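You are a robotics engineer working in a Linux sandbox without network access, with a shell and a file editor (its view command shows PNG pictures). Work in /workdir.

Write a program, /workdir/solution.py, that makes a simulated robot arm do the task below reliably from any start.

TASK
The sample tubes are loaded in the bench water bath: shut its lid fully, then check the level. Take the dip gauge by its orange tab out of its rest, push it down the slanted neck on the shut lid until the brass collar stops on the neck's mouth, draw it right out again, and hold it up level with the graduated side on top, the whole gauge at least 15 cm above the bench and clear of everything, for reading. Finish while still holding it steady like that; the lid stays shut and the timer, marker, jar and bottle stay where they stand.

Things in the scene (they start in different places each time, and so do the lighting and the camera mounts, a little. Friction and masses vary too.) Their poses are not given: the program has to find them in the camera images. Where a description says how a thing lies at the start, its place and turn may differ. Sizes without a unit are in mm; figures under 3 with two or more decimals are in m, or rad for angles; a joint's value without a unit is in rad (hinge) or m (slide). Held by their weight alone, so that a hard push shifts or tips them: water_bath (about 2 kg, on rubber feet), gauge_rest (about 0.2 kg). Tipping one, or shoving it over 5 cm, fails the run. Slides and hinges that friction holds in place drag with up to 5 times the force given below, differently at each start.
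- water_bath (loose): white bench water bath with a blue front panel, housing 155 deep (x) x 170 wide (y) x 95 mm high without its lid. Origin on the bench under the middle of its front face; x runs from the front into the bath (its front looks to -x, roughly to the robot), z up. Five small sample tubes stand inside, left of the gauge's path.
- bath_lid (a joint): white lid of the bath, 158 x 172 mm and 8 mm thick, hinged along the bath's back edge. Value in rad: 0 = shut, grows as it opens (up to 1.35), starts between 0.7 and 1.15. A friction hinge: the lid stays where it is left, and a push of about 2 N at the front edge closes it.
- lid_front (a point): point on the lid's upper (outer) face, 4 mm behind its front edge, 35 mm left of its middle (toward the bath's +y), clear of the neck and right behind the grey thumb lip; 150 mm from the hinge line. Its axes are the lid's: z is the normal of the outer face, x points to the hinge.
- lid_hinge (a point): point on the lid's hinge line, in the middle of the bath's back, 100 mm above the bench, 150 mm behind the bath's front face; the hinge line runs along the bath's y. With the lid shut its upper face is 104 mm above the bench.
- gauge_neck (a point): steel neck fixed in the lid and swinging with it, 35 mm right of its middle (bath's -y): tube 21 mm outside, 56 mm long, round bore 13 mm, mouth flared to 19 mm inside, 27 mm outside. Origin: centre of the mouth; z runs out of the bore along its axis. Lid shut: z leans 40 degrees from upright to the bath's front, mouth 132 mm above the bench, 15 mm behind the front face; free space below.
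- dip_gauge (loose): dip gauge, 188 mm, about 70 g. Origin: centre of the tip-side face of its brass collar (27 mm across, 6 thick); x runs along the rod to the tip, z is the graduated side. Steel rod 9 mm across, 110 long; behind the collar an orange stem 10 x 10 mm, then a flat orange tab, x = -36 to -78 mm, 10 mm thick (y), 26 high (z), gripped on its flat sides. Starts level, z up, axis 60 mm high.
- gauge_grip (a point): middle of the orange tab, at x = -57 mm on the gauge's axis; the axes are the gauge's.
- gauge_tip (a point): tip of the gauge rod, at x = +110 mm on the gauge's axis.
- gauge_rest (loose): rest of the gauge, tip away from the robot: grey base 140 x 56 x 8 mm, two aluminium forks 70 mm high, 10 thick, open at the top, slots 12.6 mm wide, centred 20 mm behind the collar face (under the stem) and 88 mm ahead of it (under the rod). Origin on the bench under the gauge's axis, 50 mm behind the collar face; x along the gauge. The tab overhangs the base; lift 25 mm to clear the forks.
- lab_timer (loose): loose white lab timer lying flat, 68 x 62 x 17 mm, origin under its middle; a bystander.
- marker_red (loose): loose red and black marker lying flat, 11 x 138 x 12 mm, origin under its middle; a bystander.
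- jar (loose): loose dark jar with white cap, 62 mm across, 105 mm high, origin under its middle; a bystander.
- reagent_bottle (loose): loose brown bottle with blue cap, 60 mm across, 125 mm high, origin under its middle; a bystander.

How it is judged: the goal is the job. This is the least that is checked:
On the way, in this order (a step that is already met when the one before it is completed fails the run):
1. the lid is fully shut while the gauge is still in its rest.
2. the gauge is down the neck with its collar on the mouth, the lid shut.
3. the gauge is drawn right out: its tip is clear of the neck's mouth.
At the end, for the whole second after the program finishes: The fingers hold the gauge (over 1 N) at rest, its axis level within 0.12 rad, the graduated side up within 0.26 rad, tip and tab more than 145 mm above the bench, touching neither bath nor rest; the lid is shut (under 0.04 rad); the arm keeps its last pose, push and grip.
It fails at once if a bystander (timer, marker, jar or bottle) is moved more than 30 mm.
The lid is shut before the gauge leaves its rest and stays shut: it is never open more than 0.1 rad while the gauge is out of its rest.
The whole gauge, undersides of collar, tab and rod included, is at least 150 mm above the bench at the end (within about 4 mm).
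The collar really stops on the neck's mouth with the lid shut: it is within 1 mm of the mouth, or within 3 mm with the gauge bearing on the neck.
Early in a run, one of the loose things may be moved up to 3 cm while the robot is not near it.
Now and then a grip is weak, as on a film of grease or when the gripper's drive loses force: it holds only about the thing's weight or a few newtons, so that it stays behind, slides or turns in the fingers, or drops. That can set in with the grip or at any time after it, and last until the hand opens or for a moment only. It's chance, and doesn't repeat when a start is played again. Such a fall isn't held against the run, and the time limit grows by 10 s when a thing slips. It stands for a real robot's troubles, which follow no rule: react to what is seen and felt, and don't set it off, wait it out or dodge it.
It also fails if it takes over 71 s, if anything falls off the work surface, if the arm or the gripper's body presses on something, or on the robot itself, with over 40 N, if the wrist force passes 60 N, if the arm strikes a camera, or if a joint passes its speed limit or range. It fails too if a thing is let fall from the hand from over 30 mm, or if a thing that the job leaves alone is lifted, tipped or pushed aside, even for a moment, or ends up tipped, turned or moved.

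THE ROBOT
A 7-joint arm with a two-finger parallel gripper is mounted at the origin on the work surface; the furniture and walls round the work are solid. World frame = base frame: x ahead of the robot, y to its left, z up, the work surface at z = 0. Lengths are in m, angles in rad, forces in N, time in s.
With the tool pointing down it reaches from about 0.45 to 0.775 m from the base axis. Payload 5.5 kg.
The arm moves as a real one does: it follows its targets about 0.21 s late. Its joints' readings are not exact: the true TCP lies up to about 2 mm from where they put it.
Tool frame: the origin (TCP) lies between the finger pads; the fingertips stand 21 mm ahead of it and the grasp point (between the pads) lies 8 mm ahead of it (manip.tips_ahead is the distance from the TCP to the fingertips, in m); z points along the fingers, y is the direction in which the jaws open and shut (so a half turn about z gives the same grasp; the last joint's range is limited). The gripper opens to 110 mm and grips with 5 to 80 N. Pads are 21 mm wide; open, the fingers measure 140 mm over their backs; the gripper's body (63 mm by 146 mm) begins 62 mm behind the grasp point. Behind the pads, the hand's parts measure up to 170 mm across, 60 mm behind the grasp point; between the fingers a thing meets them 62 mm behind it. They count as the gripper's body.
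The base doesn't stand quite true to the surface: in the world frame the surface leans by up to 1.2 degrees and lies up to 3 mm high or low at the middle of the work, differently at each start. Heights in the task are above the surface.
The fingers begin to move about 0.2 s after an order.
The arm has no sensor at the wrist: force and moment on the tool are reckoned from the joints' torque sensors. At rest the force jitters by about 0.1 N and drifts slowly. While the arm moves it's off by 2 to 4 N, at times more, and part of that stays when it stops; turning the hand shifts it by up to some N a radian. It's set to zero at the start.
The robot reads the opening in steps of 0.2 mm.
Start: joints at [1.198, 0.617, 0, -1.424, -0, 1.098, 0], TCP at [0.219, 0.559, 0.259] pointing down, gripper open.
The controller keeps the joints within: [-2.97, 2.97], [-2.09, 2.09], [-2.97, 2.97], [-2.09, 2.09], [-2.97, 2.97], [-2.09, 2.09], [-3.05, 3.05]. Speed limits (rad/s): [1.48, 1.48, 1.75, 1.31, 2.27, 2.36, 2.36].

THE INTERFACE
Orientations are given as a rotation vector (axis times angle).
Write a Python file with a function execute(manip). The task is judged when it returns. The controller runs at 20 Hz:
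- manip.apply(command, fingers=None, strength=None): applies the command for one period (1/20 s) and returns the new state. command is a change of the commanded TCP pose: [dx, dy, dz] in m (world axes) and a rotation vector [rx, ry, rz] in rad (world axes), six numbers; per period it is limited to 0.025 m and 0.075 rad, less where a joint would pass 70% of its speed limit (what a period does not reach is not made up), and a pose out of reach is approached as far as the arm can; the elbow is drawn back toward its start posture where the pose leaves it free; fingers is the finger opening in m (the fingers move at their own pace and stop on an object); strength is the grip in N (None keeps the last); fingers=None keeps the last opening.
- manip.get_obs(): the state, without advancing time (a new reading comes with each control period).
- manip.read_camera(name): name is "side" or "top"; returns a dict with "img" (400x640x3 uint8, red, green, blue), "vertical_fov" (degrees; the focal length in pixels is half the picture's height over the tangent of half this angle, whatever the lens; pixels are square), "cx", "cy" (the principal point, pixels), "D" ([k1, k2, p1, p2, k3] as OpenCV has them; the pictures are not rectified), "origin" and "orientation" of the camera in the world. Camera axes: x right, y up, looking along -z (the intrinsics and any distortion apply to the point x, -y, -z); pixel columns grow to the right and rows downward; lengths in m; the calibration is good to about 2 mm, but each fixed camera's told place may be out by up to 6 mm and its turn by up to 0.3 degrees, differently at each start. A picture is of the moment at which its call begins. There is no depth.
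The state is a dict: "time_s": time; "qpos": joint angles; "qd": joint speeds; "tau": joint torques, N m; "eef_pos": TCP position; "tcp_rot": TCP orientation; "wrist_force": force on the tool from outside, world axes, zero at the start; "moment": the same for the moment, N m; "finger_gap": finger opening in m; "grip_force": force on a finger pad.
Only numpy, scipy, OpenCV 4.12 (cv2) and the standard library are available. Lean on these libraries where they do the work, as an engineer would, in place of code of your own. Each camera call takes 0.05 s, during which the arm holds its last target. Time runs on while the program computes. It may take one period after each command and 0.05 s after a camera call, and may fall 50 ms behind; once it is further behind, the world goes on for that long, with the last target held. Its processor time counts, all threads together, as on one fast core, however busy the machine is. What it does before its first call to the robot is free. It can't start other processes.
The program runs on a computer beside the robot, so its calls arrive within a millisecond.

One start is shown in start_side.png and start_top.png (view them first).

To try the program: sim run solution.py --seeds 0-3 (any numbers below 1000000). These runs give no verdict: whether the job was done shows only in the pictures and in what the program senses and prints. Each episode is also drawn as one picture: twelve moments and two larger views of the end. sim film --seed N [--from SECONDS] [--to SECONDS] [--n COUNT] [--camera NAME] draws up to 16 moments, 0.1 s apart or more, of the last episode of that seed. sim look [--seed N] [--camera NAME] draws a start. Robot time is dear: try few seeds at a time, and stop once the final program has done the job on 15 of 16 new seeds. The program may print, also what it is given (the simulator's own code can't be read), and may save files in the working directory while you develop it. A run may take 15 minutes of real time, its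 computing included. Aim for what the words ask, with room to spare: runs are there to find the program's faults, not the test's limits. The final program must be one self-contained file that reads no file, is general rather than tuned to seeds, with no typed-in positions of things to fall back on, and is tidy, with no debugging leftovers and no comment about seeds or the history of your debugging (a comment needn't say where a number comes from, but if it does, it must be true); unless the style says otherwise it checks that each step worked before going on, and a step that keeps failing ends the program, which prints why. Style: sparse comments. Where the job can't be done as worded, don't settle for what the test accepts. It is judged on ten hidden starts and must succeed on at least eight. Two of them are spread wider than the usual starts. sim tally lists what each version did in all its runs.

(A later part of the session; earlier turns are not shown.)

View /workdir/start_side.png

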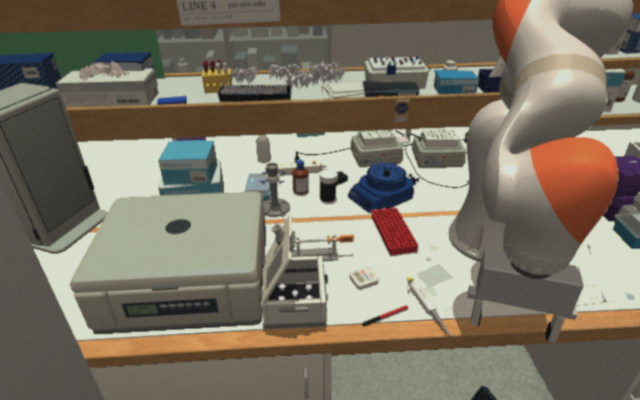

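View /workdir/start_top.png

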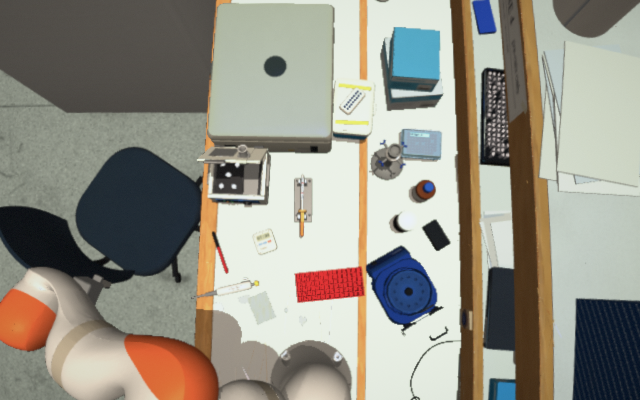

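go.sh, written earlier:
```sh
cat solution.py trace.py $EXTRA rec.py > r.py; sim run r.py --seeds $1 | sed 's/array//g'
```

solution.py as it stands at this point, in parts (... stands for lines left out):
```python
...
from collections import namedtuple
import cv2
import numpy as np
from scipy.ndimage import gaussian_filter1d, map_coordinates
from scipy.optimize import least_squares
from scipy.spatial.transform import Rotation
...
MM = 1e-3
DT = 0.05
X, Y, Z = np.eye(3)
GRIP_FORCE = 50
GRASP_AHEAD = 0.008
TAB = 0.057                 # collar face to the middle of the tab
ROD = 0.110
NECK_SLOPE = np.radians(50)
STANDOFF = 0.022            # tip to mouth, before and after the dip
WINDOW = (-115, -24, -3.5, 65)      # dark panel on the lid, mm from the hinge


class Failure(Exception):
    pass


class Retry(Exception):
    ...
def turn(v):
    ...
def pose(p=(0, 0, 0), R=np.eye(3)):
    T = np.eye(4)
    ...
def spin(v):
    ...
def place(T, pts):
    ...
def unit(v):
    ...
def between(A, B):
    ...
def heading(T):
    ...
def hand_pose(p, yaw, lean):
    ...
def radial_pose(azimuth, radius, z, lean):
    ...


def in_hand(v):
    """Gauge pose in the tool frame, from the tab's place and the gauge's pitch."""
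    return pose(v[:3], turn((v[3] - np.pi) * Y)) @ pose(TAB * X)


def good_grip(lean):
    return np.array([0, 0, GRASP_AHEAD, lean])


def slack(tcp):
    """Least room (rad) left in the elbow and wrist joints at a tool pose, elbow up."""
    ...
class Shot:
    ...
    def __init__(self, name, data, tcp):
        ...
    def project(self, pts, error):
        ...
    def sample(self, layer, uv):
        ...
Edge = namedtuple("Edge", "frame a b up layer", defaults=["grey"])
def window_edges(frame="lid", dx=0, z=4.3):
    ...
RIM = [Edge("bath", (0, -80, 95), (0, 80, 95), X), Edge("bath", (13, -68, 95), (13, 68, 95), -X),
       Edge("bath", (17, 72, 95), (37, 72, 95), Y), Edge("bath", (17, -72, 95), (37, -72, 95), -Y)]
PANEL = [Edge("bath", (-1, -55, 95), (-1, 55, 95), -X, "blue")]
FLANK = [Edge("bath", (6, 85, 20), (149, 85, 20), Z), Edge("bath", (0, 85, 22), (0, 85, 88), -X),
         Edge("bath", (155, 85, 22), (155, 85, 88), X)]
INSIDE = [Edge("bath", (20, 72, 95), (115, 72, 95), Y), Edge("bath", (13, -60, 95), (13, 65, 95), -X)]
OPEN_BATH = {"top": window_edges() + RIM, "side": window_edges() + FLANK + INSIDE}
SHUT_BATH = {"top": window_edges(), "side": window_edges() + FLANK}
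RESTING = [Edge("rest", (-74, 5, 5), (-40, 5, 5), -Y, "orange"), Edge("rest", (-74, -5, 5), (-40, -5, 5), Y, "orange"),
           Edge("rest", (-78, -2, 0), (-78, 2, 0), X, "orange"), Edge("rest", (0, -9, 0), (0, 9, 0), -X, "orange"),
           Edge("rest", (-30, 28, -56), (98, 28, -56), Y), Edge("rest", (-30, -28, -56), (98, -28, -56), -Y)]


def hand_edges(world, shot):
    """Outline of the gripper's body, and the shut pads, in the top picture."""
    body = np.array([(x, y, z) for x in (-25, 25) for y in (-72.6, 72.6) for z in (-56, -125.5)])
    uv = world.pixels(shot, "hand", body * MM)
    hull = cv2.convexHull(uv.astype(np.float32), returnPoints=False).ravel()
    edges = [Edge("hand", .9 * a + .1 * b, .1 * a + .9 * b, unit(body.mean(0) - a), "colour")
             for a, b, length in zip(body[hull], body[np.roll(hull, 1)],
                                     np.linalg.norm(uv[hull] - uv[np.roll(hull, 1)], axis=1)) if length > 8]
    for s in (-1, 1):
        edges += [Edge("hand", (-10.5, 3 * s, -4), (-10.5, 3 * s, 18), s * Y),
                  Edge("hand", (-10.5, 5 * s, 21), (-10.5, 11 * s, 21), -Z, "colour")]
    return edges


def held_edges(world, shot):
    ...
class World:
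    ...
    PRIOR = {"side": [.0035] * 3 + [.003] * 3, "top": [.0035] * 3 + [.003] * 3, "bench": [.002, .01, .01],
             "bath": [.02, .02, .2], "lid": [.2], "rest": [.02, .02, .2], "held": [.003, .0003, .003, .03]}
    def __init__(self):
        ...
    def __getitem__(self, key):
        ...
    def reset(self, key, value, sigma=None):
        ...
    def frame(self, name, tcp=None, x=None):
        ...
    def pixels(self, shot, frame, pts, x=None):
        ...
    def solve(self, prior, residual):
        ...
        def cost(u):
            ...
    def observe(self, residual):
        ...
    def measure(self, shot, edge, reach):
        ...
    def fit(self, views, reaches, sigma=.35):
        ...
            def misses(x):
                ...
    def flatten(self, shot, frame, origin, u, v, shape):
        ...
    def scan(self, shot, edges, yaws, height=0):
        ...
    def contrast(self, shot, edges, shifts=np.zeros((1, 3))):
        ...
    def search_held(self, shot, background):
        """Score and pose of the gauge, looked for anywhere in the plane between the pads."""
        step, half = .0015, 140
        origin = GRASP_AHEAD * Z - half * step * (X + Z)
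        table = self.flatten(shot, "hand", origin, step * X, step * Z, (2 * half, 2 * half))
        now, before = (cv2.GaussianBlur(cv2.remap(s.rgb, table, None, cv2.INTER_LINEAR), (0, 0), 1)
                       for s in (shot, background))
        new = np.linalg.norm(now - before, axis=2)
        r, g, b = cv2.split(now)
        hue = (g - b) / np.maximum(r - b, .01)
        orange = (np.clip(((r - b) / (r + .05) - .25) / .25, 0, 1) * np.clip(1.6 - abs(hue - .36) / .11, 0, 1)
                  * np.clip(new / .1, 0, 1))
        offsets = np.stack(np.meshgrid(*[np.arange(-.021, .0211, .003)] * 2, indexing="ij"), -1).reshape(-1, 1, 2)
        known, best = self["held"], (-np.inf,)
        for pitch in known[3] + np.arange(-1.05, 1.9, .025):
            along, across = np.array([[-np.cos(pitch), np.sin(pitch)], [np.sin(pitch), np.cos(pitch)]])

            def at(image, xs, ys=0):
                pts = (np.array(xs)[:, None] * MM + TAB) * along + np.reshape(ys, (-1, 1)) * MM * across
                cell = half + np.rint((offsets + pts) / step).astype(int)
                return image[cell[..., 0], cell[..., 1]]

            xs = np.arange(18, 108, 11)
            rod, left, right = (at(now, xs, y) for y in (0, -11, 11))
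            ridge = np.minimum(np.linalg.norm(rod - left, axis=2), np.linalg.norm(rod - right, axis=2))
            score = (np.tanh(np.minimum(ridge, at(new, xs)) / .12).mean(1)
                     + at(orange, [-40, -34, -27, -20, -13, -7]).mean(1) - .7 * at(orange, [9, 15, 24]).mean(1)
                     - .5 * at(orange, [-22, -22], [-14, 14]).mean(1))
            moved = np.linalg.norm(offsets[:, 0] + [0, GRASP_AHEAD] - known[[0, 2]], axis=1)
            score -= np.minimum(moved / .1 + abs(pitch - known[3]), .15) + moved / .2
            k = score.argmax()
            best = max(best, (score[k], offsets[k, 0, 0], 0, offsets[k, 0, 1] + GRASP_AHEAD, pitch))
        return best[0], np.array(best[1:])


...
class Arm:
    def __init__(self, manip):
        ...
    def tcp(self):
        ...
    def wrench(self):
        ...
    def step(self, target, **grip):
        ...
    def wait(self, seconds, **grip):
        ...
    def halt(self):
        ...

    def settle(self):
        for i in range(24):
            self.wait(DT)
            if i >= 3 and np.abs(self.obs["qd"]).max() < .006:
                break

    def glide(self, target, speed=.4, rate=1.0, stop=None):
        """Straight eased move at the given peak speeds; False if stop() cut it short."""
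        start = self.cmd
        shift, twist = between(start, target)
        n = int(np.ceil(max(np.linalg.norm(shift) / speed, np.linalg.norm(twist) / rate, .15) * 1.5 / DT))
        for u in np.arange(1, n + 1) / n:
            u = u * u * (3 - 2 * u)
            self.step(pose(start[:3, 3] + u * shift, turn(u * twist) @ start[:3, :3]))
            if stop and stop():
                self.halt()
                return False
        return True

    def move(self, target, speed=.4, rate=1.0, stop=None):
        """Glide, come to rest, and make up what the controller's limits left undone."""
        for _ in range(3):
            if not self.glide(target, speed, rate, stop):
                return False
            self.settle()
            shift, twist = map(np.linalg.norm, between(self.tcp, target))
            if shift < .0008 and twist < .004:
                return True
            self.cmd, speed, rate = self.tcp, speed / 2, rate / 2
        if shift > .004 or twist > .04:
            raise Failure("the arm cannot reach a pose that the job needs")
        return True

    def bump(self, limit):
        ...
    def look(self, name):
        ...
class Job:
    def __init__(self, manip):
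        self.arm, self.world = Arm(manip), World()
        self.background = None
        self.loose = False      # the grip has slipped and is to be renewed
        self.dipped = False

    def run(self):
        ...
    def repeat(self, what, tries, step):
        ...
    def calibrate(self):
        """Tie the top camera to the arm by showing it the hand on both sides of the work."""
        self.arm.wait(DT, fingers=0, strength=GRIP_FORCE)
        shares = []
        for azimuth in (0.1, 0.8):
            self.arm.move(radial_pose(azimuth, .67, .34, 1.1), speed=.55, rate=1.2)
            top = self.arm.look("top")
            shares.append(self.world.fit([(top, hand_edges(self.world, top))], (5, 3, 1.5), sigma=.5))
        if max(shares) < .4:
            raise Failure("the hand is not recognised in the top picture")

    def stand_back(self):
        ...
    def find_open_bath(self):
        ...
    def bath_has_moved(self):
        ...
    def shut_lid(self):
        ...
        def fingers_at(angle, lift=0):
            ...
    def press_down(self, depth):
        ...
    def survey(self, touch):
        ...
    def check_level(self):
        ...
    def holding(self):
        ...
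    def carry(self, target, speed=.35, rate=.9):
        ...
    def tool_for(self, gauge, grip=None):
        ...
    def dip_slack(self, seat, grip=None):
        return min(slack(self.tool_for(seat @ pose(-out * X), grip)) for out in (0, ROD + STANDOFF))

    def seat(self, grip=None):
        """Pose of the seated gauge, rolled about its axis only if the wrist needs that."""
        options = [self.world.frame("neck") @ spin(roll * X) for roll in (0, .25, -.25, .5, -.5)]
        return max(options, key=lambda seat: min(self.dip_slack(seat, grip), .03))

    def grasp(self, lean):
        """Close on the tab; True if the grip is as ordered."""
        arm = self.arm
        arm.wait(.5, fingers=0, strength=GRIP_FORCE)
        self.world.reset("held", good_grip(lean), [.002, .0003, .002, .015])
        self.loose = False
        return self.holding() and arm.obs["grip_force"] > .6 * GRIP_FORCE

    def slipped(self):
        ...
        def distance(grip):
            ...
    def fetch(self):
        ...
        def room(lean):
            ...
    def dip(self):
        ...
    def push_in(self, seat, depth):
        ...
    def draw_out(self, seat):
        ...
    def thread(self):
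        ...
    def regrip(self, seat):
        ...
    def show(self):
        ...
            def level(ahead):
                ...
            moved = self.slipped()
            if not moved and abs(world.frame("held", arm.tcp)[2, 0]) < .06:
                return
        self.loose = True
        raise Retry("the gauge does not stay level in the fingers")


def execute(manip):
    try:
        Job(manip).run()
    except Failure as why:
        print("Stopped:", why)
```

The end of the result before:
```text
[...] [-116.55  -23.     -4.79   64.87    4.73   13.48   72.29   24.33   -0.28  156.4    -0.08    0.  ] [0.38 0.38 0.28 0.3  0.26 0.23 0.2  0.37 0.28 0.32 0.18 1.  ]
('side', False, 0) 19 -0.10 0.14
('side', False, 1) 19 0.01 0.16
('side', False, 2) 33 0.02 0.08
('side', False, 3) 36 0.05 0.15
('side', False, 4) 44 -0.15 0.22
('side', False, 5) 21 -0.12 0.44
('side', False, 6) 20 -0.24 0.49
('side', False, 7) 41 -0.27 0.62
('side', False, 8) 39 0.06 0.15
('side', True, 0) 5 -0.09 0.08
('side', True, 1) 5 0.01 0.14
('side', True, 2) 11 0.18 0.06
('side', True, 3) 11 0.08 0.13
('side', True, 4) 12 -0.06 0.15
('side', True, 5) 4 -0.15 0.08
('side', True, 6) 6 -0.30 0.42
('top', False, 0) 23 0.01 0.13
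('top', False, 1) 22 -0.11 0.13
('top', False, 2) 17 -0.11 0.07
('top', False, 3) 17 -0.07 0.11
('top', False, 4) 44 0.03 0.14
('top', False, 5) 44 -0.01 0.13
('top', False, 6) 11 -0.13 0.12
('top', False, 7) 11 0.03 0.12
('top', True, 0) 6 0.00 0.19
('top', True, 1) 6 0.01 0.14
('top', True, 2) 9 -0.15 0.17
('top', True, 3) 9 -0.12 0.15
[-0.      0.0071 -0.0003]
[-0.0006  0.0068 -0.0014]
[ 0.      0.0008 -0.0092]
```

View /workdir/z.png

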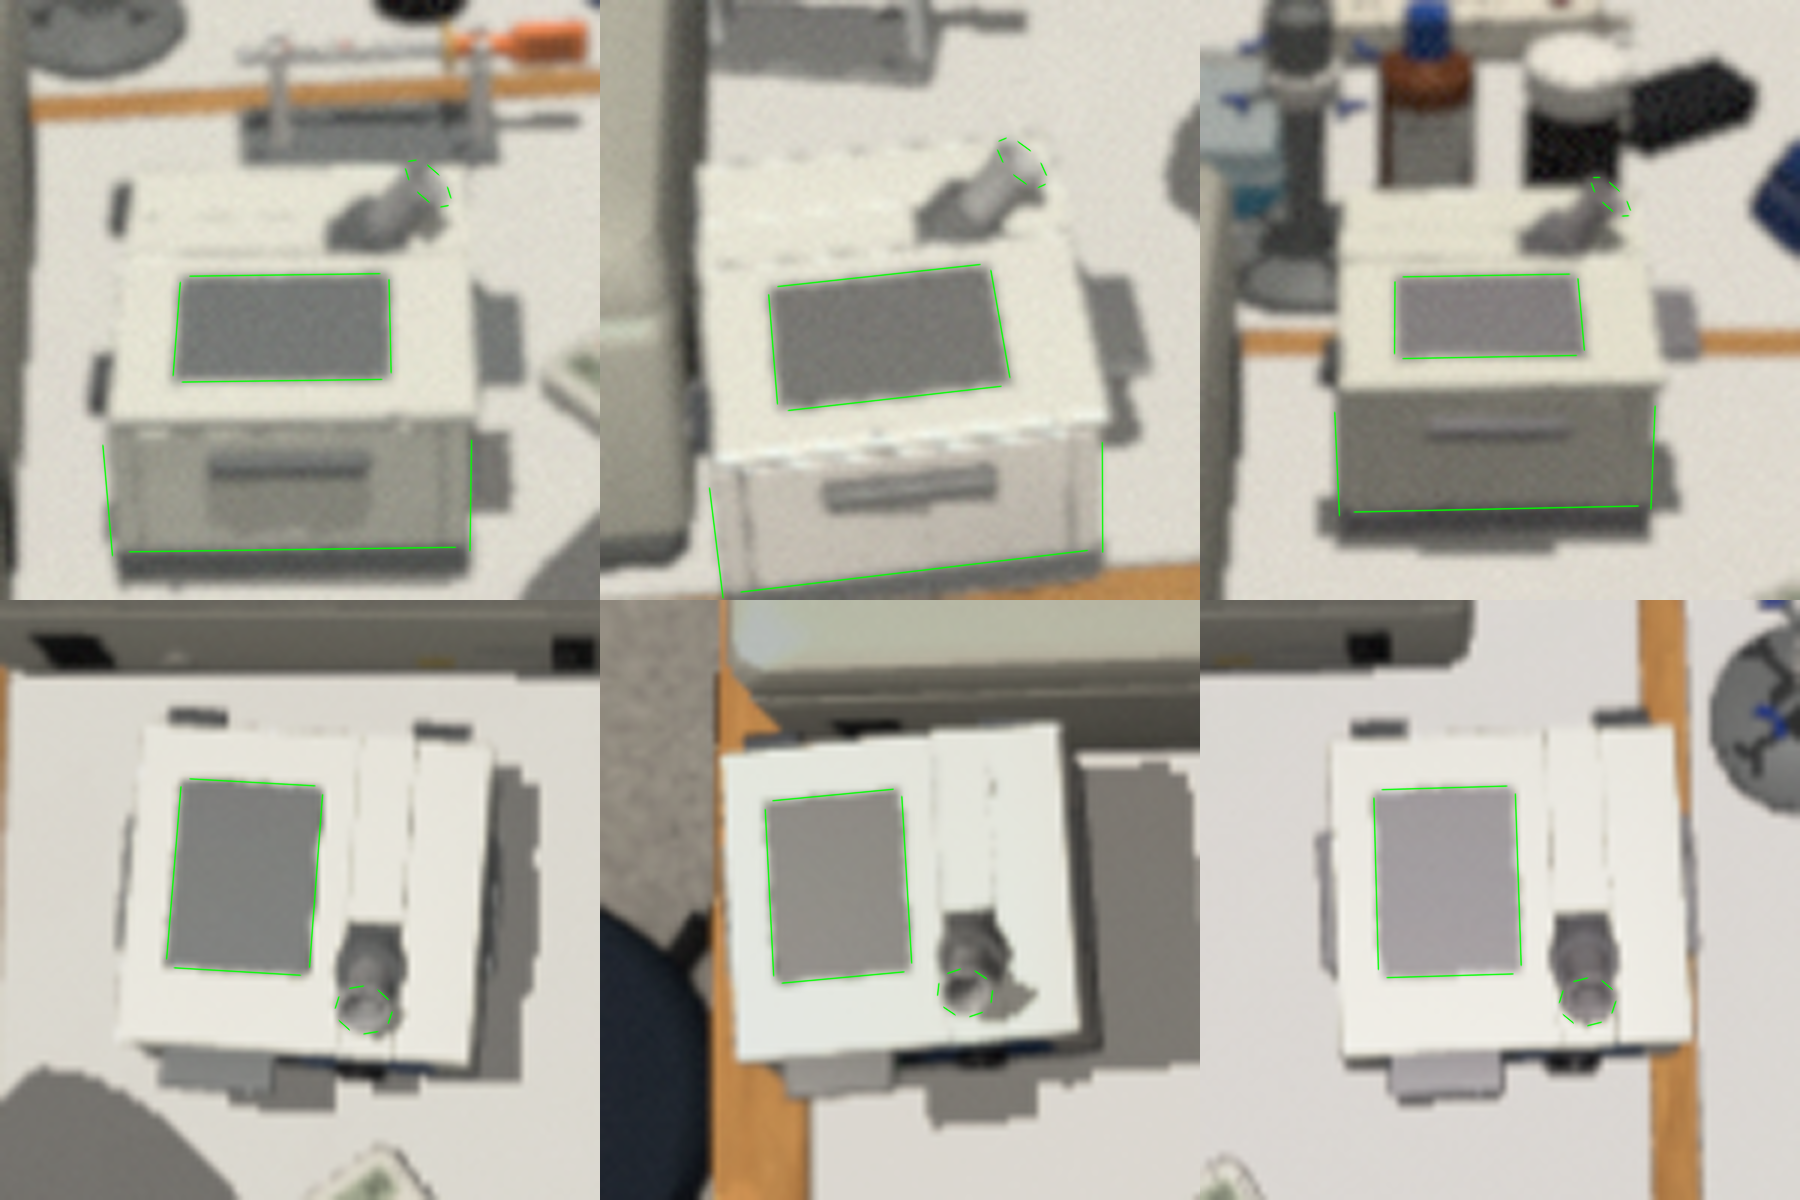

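```bash
cd /workdir; cat > ed.py <<'E'
s=open('solution.py').read()
def rep(a,b):
    global s
    assert s.count(a)==1,(s.count(a),a)
    s=s.replace(a,b)
def span(a,b,new):
    global s
    i=s.index(a);j=s.index(b,i);s=s[:i]+new+s[j:]
def save(): open('solution.py','w').write(s)
E
cat > e1.py <<'E'
from ed import *
rep("(-115, -24, -3.5, 65) ","(-116.5, -23, -5, 65) ")
rep("z=4.3","z=4.7")
span("RIM = [","OPEN_BATH",'''RIM = [Edge("bath", (0, -80, 95), (0, 80, 95), X), Edge("bath", (13.5, -68, 95), (13.5, 68, 95), -X),
       Edge("bath", (17, 72, 95), (37, 72, 95), Y), Edge("bath", (17, -72, 95), (37, -72, 95), -Y)]
PANEL = [Edge("bath", (-1, -55, 95), (-1, 55, 95), -X, "blue")]
FLANK = [Edge("bath", (6, 85, 24.5), (149, 85, 24.5), Z), Edge("bath", (0, 85, 27), (0, 85, 88), -X),
         Edge("bath", (156, 85, 27), (156, 85, 88), X)]
INSIDE = [Edge("bath", (20, 72, 95), (115, 72, 95), Y), Edge("bath", (13.5, -60, 95), (13.5, 65, 95), -X)]
''')
rep('''

def hand_edges(''','''RESTING_SIDE = [Edge("rest", (-75, -5, 13), (-39, -5, 13), -Z, "orange"),
                Edge("rest", (-75, 5, -13), (-39, 5, -13), Z, "orange"),
                Edge("rest", (-78, 0, -9), (-78, 0, 9), X, "orange")]
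# Boxes round the shut bath (x0, x1, y0, y1, top; mm): housing, handles, thumb lip, knob, neck.
BATH_BOXES = MM * np.array([(-4, 160, -86, 86, 104), (38, 117, -95, 95, 86), (-23, 0, 5, 63, 107),
                            (-14, 0, -60, 60, 80), (3, 60, -50, -20, 142)])


def clearance(bath, tcp, gap):
    """Distance from the hand, open by gap, to the shut bath."""
    half = gap / MM / 2
    pts = [(x, s * (half + 15), z) for s in (-1, 1) for x in (-10.5, -5, 0, 5, 10.5) for z in range(21, -46, -11)]
    pts += [(x, s * (half + 30), -50) for s in (-1, 1) for x in (-15, 0, 15)]
    pts += [(x, y, -54) for x in (-31.5, 0, 31.5) for y in np.linspace(-73, 73, 13)]
    x, y, z = place(np.linalg.inv(bath) @ tcp, MM * np.array(pts)).T[:, :, None]
    x0, x1, y0, y1, top = BATH_BOXES.T
    outside = np.array([np.maximum(x0 - x, x - x1), np.maximum(y0 - y, y - y1), z - top])
    return (np.linalg.norm(outside.clip(0), axis=0) + outside.max(0).clip(None, 0)).min()


def hand_edges(''')
span("def good_grip","# ------",'''def good_grip(lean, back=0):
    return np.array([-back * np.cos(lean), 0, GRASP_AHEAD + back * np.sin(lean), lean])


def pivoted(grip, pitch):
    """The grip after the gauge has turned to a new pitch about the middle of the pads."""
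    return np.r_[GRASP_AHEAD * Z + turn((pitch - grip[3]) * Y) @ (grip[:3] - GRASP_AHEAD * Z), pitch]


def posture(tcp):
    """Base, elbow and wrist angles at a tool pose, with the elbow straight up."""
    upper, fore = 0.42, 0.40
    wrist = place(tcp, -0.263 * Z) - 0.36 * Z
    d = np.clip(np.linalg.norm(wrist), .2, upper + fore)
    elbow = np.arccos(np.clip((d * d - upper ** 2 - fore ** 2) / (2 * upper * fore), -1, 1))
    droop = np.arcsin(upper * np.sin(elbow) / d) - np.arcsin(unit(wrist)[2])
    forearm = np.cos(droop) * unit(wrist * [1, 1, 0]) - np.sin(droop) * Z
    return np.array([np.arctan2(wrist[1], wrist[0]), elbow, np.arccos(np.clip(forearm @ tcp[:3, 2], -1, 1))])


def slack(tcp):
    """Least room (rad) left in the elbow and wrist joints."""
    _, elbow, wrist = posture(tcp)
    return min(2.09 - elbow, elbow - 0.35, 2.09 - wrist)


''')
span("    def glide(","    def move(",'''    def glide(self, target, speed=.4, rate=1.0, stop=None):
        """Eased move at the given peak speeds, curving round the base if long; False if stop() cut it short."""
        start = self.cmd
        shift, twist = between(start, target)
        swing = np.arctan2(target[1, 3], target[0, 3]) - np.arctan2(start[1, 3], start[0, 3])
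        swing *= abs(swing) > .2
        straight = turn(-swing * Z) @ target[:3, 3] - start[:3, 3]

        def path(u):
            u = u * u * (3 - 2 * u)
            return pose(turn(u * swing * Z) @ (start[:3, 3] + u * straight), turn(u * twist) @ start[:3, :3])

        joint_rates = abs(np.diff([posture(path(u)) for u in np.linspace(0, 1, 11)], axis=0)).max(0) * 10
        seconds = max(1.5 * np.linalg.norm(shift) / speed, 1.5 * np.linalg.norm(twist) / rate, .2,
                      *(joint_rates / [.9, .78, 1.45]))
        for u in np.linspace(0, 1, int(seconds / DT) + 2)[1:]:
            self.step(path(u))
            if stop and stop():
                self.halt()
                return False
        return True

''')
rep("radial_pose(azimuth, .67, .34, 1.1)","radial_pose(azimuth, .68, .34, 1.1)")
rep("if i >= 3 and np.abs(self.obs[\"qd\"]).max() < .006:","if i >= 3 and np.abs(self.obs[\"qd\"]).max() < .008:")
rep('''self.loose = False      # the grip has slipped and is to be renewed
''','''self.slips = 0          # checks in a row that found the gauge moved in the fingers
        self.loose = False      # the grip has slipped and is to be renewed
''')
rep('''        known, best = self["held"], (-np.inf,)
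''','''        known, best = self["held"], (-np.inf,)
''')
rep('''            moved = np.linalg.norm(offsets[:, 0] + [0, GRASP_AHEAD] - known[[0, 2]], axis=1)
            score -= np.minimum(moved / .1 + abs(pitch - known[3]), .15) + moved / .2
''','''            moved = np.linalg.norm(offsets[:, 0] + [0, GRASP_AHEAD] - pivoted(known, pitch)[[0, 2]], axis=1)
            score -= np.minimum(moved / .05 + 2 * abs(pitch - known[3]), .2) + moved / .06
''')
span("    def grasp(","def execute",'''    def firm(self):
        return self.holding() and self.arm.obs["grip_force"] > .6 * GRIP_FORCE

    def grasp(self, grip):
        self.arm.wait(.45, fingers=0, strength=GRIP_FORCE)
        self.world.reset("held", grip)
        self.loose, self.slips = False, 0
        return self.firm()

    def slipped(self):
        """Measure the gauge in the hand; True if it is not where it was."""
        world = self.world
        if not self.holding():
            raise Retry("the gauge left the fingers")
        side, known = self.arm.look("side"), world["held"]
        score, found = world.search_held(side, self.background)

        def distance(grip):
            ends = [-.02 * X, ROD * X]
            return np.linalg.norm(place(in_hand(grip), ends) - place(in_hand(known), ends), axis=1).max()

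        if score < .25:
            self.loose = True
            raise Retry("the gauge is not seen in the hand")
        if distance(found) > .007:
            world.reset("held", found)
        else:
            world.reset("held", known, [.002, .0003, .001, .015])
        world.fit([(side, held_edges(world, side))], (2, 1.2), sigma=.45)
        moved = distance(world["held"]) > .01
        self.slips = self.slips + 1 if moved else 0
        return moved

    def plan_grasp(self, gauge):
        """Grip and finger gap that leave room in the joints, here and at the neck, and round the bath."""
        neck, bath, options = self.world.frame("neck"), self.world.frame("bath"), []
        for lean in np.arange(-.3, .21, .02):
            for back in (0, .009, -.006):
                grip = good_grip(lean, back)
                tool = self.tool_for(gauge, grip)
                joints = min(slack(tool) / .02, slack(pose(.03 * Z) @ tool) / .02,
                             (self.dip_slack(neck, grip) + .08) / .16, 1)
                for gap in (.032, .022, .016):
                    room = min(joints, clearance(bath, tool, gap) / .008)
                    options.append((room - .2 * abs(lean - .1) - 8 * abs(back) + 12 * gap, gap, grip))
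        return max(options, key=lambda option: option[0])[1:]

    def fetch(self):
        arm, world = self.arm, self.world
        arm.wait(DT, fingers=.022)
        if arm.cmd[2, 3] < .25:
            arm.glide(pose((.25 - arm.cmd[2, 3]) * Z) @ arm.cmd)
        self.background, top = self.stand_back()
        score, where = world.scan(top, RESTING, np.arange(-1.1, 1.11, .04), .06)
        world.reset("rest", where)
        if score < .62 or world.fit([(top, RESTING)], (2.5, 1.5)) < .5:
            raise Retry("the gauge is not seen in its rest")
        world.fit([(self.background, RESTING_SIDE)], (3, 1.5), sigma=.5)
        gauge = world.frame("rest")
        gap, grip = self.plan_grasp(gauge)
        tool = self.tool_for(gauge, grip)
        arm.wait(DT, fingers=gap)
        arm.move(pose(.15 * Z) @ tool, .5)
        tight = clearance(world.frame("bath"), tool, gap) < .005
        if not arm.move(tool, .04 if tight else .15, stop=arm.bump(10)):
            raise Retry("the fingers met something above the tab")
        if self.grasp(grip):
            self.carry(pose(.035 * Z) @ tool, .12)
            if not self.slipped() and self.firm():
                arm.glide(pose(.2 * Z) @ tool, .4)
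                return
            arm.move(pose(.001 * Z) @ tool, .06, stop=arm.bump(12))
        arm.wait(.4, fingers=gap)
        raise Retry("the grip on the tab is poor")

    def dip(self):
        if not self.loose:
            self.carry(self.tool_for(self.seat() @ pose(-(ROD + STANDOFF) * X)))
            self.loose = self.slipped() or not self.firm()
        seat = self.thread() if self.loose else self.push_in(self.seat(), -ROD - .009)
        for _ in range(3):
            if self.loose or not self.firm():
                seat = self.regrip(seat)
            if not self.loose:
                self.dipped = True
                if self.draw_out(seat):
                    return
                self.loose = True
                seat = self.push_in(seat, min(self.depth_in(seat), -.002))
        raise Failure("the gauge keeps slipping in the neck")

    def depth_in(self, seat):
        """Place of the collar along the bore, 0 when it is on the mouth."""
        return (np.linalg.inv(seat) @ self.world.frame("held", self.arm.tcp))[0, 3]

    def push_in(self, seat, depth):
        """Slide the rod down the bore, giving way sideways, until the collar bears on the mouth."""
        arm = self.arm
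        arm.glide(self.tool_for(seat @ pose(depth * X)), .04)
        arm.wait(.2)
        zero, axial = arm.wrench, []
        while depth < .008 and self.holding():
            force, moment = (arm.wrench - zero).reshape(2, 3) @ seat[:3, :3]
            sideways = np.array([0, moment[2], -moment[1]]) / (TAB + min(.02 - depth, ROD))
            load = np.linalg.norm(sideways)
            axial.append(-force[0])
            if axial[-1] > np.median(axial[-16:]) + 6 or axial[-1] > 14 or load > 15:
                reached = self.depth_in(seat)
                arm.halt()
                arm.wait(.3)
                if reached > (-.025 if self.loose else -.006):
                    return seat
                arm.move(self.tool_for(seat @ pose(-(ROD + STANDOFF) * X)), .06)
                raise Retry("the rod stuck before the collar reached the mouth")
            if load > 1.2 and depth > -ROD:
                seat = seat @ pose(unit(sideways) * min(.002 * (load - 1), .004) * DT)
            speed = np.interp(depth, [-ROD + .008, -ROD + .02, -.018, -.005], [.01, .045, .045, .0035])
            depth += max(speed / (1 + (load / 4) ** 2), .002) * DT
            arm.step(self.tool_for(seat @ pose(depth * X)))
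        if depth < -ROD + .01:
            raise Retry("the gauge left the fingers")
        self.loose = True
        return seat

    def draw_out(self, seat):
        """Draw the gauge out along the bore; False if the grip gives while the rod is still well inside."""
        out = self.tool_for(seat @ pose(-(ROD + STANDOFF) * X))
        return self.arm.glide(out, .12, stop=lambda: not self.firm() and self.depth_in(seat) > -.07)

    def thread(self):
        """Feed a gauge that has turned in the fingers into the neck: tip first, then swing it into line."""
        arm, world = self.arm, self.world
        neck = world.frame("neck")

        def tilted(tilt, inside):
            return neck @ spin(tilt * Y) @ pose((inside - ROD) * X)

        def tilt_now():
            axis = neck[:3, :3].T @ world.frame("held", arm.tcp)[:3, 0]
            return np.arctan2(-axis[2], axis[0])

        def room(tilt):
            return min(.04, *(slack(self.tool_for(tilted(tilt, inside))) for inside in (-STANDOFF, .01)))

        weak = self.slips > 1 or not self.firm()
        for _ in range(4):
            tilt = tilt_now()
            if not (weak and -.2 < tilt < .95 and room(tilt) > 0):
                tilt = max(np.arange(0, .91, .05), key=room)
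            target = self.tool_for(tilted(tilt, -STANDOFF))
            if np.linalg.norm(between(arm.cmd, target)[0]) > .04:
                arm.glide(pose(max(.34 - arm.cmd[2, 3], 0) * Z) @ arm.cmd, .3)
                arm.glide(pose(max(.34 - target[2, 3], 0) * Z) @ target, .25, .8)
            self.carry(target, .12, .6)
            if not self.slipped():
                break
            weak = True
        else:
            raise Retry("the gauge does not come to rest in the fingers")

        grip, tilt = world["held"], tilt_now()
        pitch = max(grip[3] + np.arange(0, 2.2, .03) * np.sign(.3 - grip[3]),
                    key=lambda p: min(self.dip_slack(neck, pivoted(grip, p)), .04))
        arm.glide(self.tool_for(tilted(tilt, -.008)), .05)
        if not arm.glide(self.tool_for(tilted(tilt, .003)), .012, stop=arm.bump(8)):
            arm.move(self.tool_for(tilted(tilt, -STANDOFF)), .06)
            raise Retry("the tip missed the mouth")
        if not weak and abs(pitch - grip[3]) > .02:
            arm.wait(.2, strength=8)
        arm.glide(self.tool_for(tilted(tilt, .008)), .012)
        for u in np.linspace(0, 1, int(10 + 45 * max(abs(tilt), abs(pitch - grip[3]) / 1.5))):
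            u = u * u * (3 - 2 * u)
            world.reset("held", pivoted(grip, grip[3] + u * (pitch - grip[3])))
            arm.step(self.tool_for(tilted(tilt * (1 - u), .008 + .022 * u)))
        return self.push_in(neck, .03 - ROD)

    def regrip(self, seat):
        """Let the gauge sit in the neck, take hold of it afresh and feel the collar seat."""
        arm, world = self.arm, self.world
        arm.wait(.5, fingers=.036)
        neck = world.frame("neck")
        grip = max((good_grip(lean) for lean in np.arange(.1, .5, .05)), key=lambda g: min(self.dip_slack(neck, g), .1))
        seat = seat @ pose(-.001 * X)
        if not arm.move(self.tool_for(seat, grip), .12, .8, stop=arm.bump(12)):
            raise Retry("the fingers met something beside the tab")
        firm = self.grasp(grip)
        if not self.holding():
            raise Retry("the gauge is not in the neck")
        self.loose = not firm
        return self.push_in(seat @ pose(.001 * X), -.005) if firm else seat

    def show(self):
        """Hold the gauge up level, graduated side on top, and see that it stays so."""
        arm, world = self.arm, self.world
        neck = world.frame("neck")
        facing = turn(heading(neck) * Z)

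        def level(ahead):
            return self.tool_for(pose(neck[:3, 3] * [1, 1, 0] + ahead * facing[:, 0] + height * Z, facing))

        for _ in range(3):
            height = .26 if world["held"][3] < .5 else .34
            self.carry(level(max(np.arange(-.04, .3, .02), key=lambda ahead: min(slack(level(ahead)), .15))))
            moved = self.slipped()
            if self.slips > 1 or not self.firm():
                break
            if not moved and abs(world.frame("held", arm.tcp)[2, 0]) < .05:
                return
        self.loose = True
        raise Retry("the gauge does not stay level in the fingers")


''')
save()
E
python3 e1.py; cat >> trace.py <<'E'
_wrap(Job,'plan_grasp',lambda s,a,r:(r,'clear %.1f'%(1e3*clearance(s.world.frame('bath'),s.tool_for(a[0],r[1]),r[0])),s.world['bench']))
_wrap(Job,'grasp',lambda s,a,r:(r,a[0][3].round(2)))
_wrap(Job,'draw_out',lambda s,a,r:r)
E
sh go.sh 0-3
```

```text
seed 0: ran (44.45 s, 0.65 s of it while the program computed)
  peaks (forces smoothed over 0.04 s; joint_speed as a share of its limit): {'wrist_N': 21.8, 'joint_speed': 0.55}
  printed:
      3.2 fit 0.61
      5.8 fit 0.78
      5.8 fit ('bath', 0.92, ([ 0.4909,  0.1396, -0.0612]), ([0.8387]))
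      13.3 press_down height err 5.2
      16.5 fit ('bath', 0.9, ([ 0.4915,  0.1392, -0.0552]), ([-0.0054]))
      16.5 fit ('bath', 0.9, ([ 0.4907,  0.1389, -0.0573]), ([0.]))
      16.7 fit ('rest', 1.0, ([ 0.4797, -0.1029, -0.0148]), ([0.]))
      16.7 fit ('rest', 0.67, ([ 0.48  , -0.1028, -0.0162]), ([0.]))
      16.7 plan_grasp ((0.032, ([0.   , 0.   , 0.008, 0.06 ])), 'clear 90.4', ([0.004 , 0.0128, 0.0034]))
      22.1 grasp (True, np.float64(0.06))
      23.0 search_held (1.92, ([-0.   ,  0.   ,  0.008,  0.06 ]))
      23.0 fit 0.73
      23.0 slipped (False, ([ 0.0003, -0.    ,  0.0079,  0.0622]), 50)
      26.4 search_held (1.4, ([-0.003 ,  0.    ,  0.008 ,  0.2622]))
      26.4 fit 0.82
      26.4 slipped (True, ([-0.0018,  0.    ,  0.01  ,  0.2399]), 50)
      27.6 search_held (1.76, ([-0.003 ,  0.    ,  0.011 ,  0.2399]))
      27.6 fit 0.82
      27.6 slipped (False, ([-0.0017,  0.    ,  0.0104,  0.2341]), 50)
      35.2 push_in ('yield', ([0., 0.]), 'depth -0.7', ([ 0.1 ,  0.85,  0.06, -1.36,  0.09,  1.56,  0.18]))
      37.0 grasp (True, np.float64(0.1))
      39.4 push_in ('yield', ([0.001 , 0.0287]), 'depth -0.9', ([ 0.09,  0.94,  0.07, -1.26,  0.1 ,  1.7 ,  0.19]))
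      41.0 draw_out True
      43.0 search_held (1.74, ([-0.   ,  0.   ,  0.008,  0.1  ]))
      43.0 fit 0.77
      43.0 slipped (False, ([0.0003, 0.    , 0.0082, 0.0857]), 50)
      43.0 run DONE
    log /workdir/d/run_dev_33885.pkl t 43.15
seed 1: ran (43.29 s, 0.44 s of it while the program computed)
  peaks (forces smoothed over 0.04 s; joint_speed as a share of its limit): {'wrist_N': 15.73, 'joint_speed': 0.69}
  printed:
      3.2 fit 0.61
      5.8 fit 0.78
      5.8 fit ('bath', 0.78, ([ 0.524 ,  0.0029, -0.0673]), ([0.9351]))
      16.9 press_down height err 0.7
      20.1 fit ('bath', 0.81, ([ 0.5245,  0.0018, -0.054 ]), ([-0.0137]))
      20.1 fit ('bath', 0.81, ([ 0.5243,  0.002 , -0.0571]), ([-0.0001]))
      20.3 fit ('rest', 1.0, ([0.565 , 0.1384, 0.4171]), ([-0.0001]))
      20.3 fit ('rest', 0.67, ([0.5649, 0.1383, 0.4173]), ([-0.0001]))
      20.3 plan_grasp ((0.016, ([0.   , 0.   , 0.008, 0.1  ])), 'clear 6.6', ([0.0005, 0.0011, 0.0067]))
      25.2 grasp (True, np.float64(0.1))
      26.1 search_held (1.38, ([-0.   ,  0.   ,  0.008,  0.1  ]))
      26.1 fit 0.62
      26.1 slipped (False, ([ 0.0022, -0.    ,  0.0074,  0.0827]), 50)
      29.7 search_held (1.71, ([-0.    ,  0.    ,  0.008 ,  0.0827]))
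      29.7 fit 0.82
      29.7 slipped (False, ([0.0007, 0.    , 0.0077, 0.0956]), 50)
      38.1 push_in ('yield', ([2.8509, 2.3792]), 'depth 0.5', ([-0.06,  1.02, -0.  , -1.11,  0.  ,  1.8 , -0.  ]))
      39.8 draw_out True
      41.8 search_held (1.61, ([0.003 , 0.    , 0.005 , 0.0956]))
      41.8 fit 0.62
      41.8 slipped (False, ([0.0016, 0.    , 0.0081, 0.0939]), 50)
      41.8 run DONE
    log /workdir/d/run_dev_36216.pkl t 41.9917
seed 2: ran (42.34 s, 0.64 s of it while the program computed)
  peaks (forces smoothed over 0.04 s; joint_speed as a share of its limit): {'wrist_N': 20.52, 'joint_speed': 0.53}
  printed:
      3.3 fit 0.72
      5.8 fit 0.78
      5.9 fit ('bath', 0.96, ([0.5331, 0.2351, 0.0546]), ([0.7865]))
      13.9 press_down height err 4.2
      17.0 fit ('bath', 1.0, ([0.5335, 0.2351, 0.0605]), ([0.0035]))
      17.0 fit ('bath', 1.0, ([0.5328, 0.2347, 0.0604]), ([0.0001]))
      17.3 fit ('rest', 1.0, ([ 0.6083, -0.0418, -0.2081]), ([0.0001]))
      17.3 fit ('rest', 0.33, ([ 0.6083, -0.0418, -0.2081]), ([0.0001]))
      17.3 plan_grasp ((0.032, ([0.   , 0.   , 0.008, 0.1  ])), 'clear 100.5', ([ 0.0023,  0.0101, -0.0055]))
      23.5 grasp (True, np.float64(0.1))
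      25.1 search_held (1.49, ([-0.   ,  0.   ,  0.011,  0.1  ]))
      25.1 fit ('held', 0.45, ([0.0004, 0.    , 0.0081, 0.0974]), ([0.0001]))
      25.1 slipped (False, ([0.0004, 0.    , 0.0081, 0.0974]), 50)
      28.6 search_held (1.71, ([-0.    ,  0.    ,  0.008 ,  0.0974]))
      28.6 fit 0.69
      28.6 slipped (False, ([ 0.0016, -0.    ,  0.008 ,  0.0968]), 50)
      36.6 push_in ('yield', ([-1.4262, -0.7531]), 'depth -1.9', ([ 0.24,  1.09,  0.09, -0.95,  0.11,  1.85,  0.24]))
      38.2 draw_out True
      40.9 search_held (1.73, ([0.003 , 0.    , 0.008 , 0.1218]))
      40.9 fit 0.92
      40.9 slipped (False, ([0.0015, 0.    , 0.0085, 0.1067]), 50)
      40.9 run DONE
    log /workdir/d/run_dev_31919.pkl t 41.0417
seed 3: ran (42.81 s, 0.66 s of it while the program computed)
  peaks (forces smoothed over 0.04 s; joint_speed as a share of its limit): {'wrist_N': 16.74, 'joint_speed': 0.7}
  printed:
      3.2 fit 0.67
      5.8 fit 0.78
      5.9 fit ('bath', 0.91, ([ 0.4866, -0.0647,  0.02  ]), ([0.9562]))
      18.2 press_down height err -2.4
      21.5 fit ('bath', 0.94, ([ 0.4871, -0.0644,  0.021 ]), ([-0.0067]))
      21.5 fit ('bath', 0.94, ([ 0.4874, -0.0641,  0.0211]), ([-0.0001]))
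      21.9 fit ('rest', 1.0, ([ 0.4896,  0.184 , -0.0715]), ([-0.0001]))
      21.9 fit ('rest', 0.75, ([ 0.4898,  0.1841, -0.0722]), ([-0.0001]))
      21.9 plan_grasp ((0.032, ([0.   , 0.   , 0.008, 0.1  ])), 'clear 99.1', ([-0.0011, -0.0016, -0.0155]))
      26.4 grasp (True, np.float64(0.1))
      27.3 search_held (1.94, ([-0.   ,  0.   ,  0.008,  0.1  ]))
      27.3 fit 0.92
      27.3 slipped (False, ([ 0.0019, -0.    ,  0.0078,  0.1001]), 50)
      30.7 search_held (1.82, ([-0.    ,  0.    ,  0.008 ,  0.0751]))
      30.7 fit 0.64
      30.7 slipped (False, ([0.0036, 0.    , 0.0082, 0.0856]), 50)
      37.7 push_in ('yield', ([0.1269, 0.6253]), 'depth -2.4', ([-0.11,  0.95, -0.06, -1.26, -0.08,  1.69, -0.17]))
      39.4 draw_out True
      41.4 search_held (1.75, ([0.003 , 0.    , 0.008 , 0.0856]))
      41.4 fit 0.82
      41.4 slipped (False, ([0.0027, 0.    , 0.0082, 0.0966]), 50)
      41.4 run DONE
    log /workdir/d/run_dev_31044.pkl t 41.5083
seed 0 drawn, picture: /workdir/pics/film_24_0.png
seed 1 drawn, picture: /workdir/pics/film_24_1.png
seed 2 drawn, picture: /workdir/pics/film_24_2.png
seed 3 drawn, picture: /workdir/pics/film_24_3.png
4 run
```

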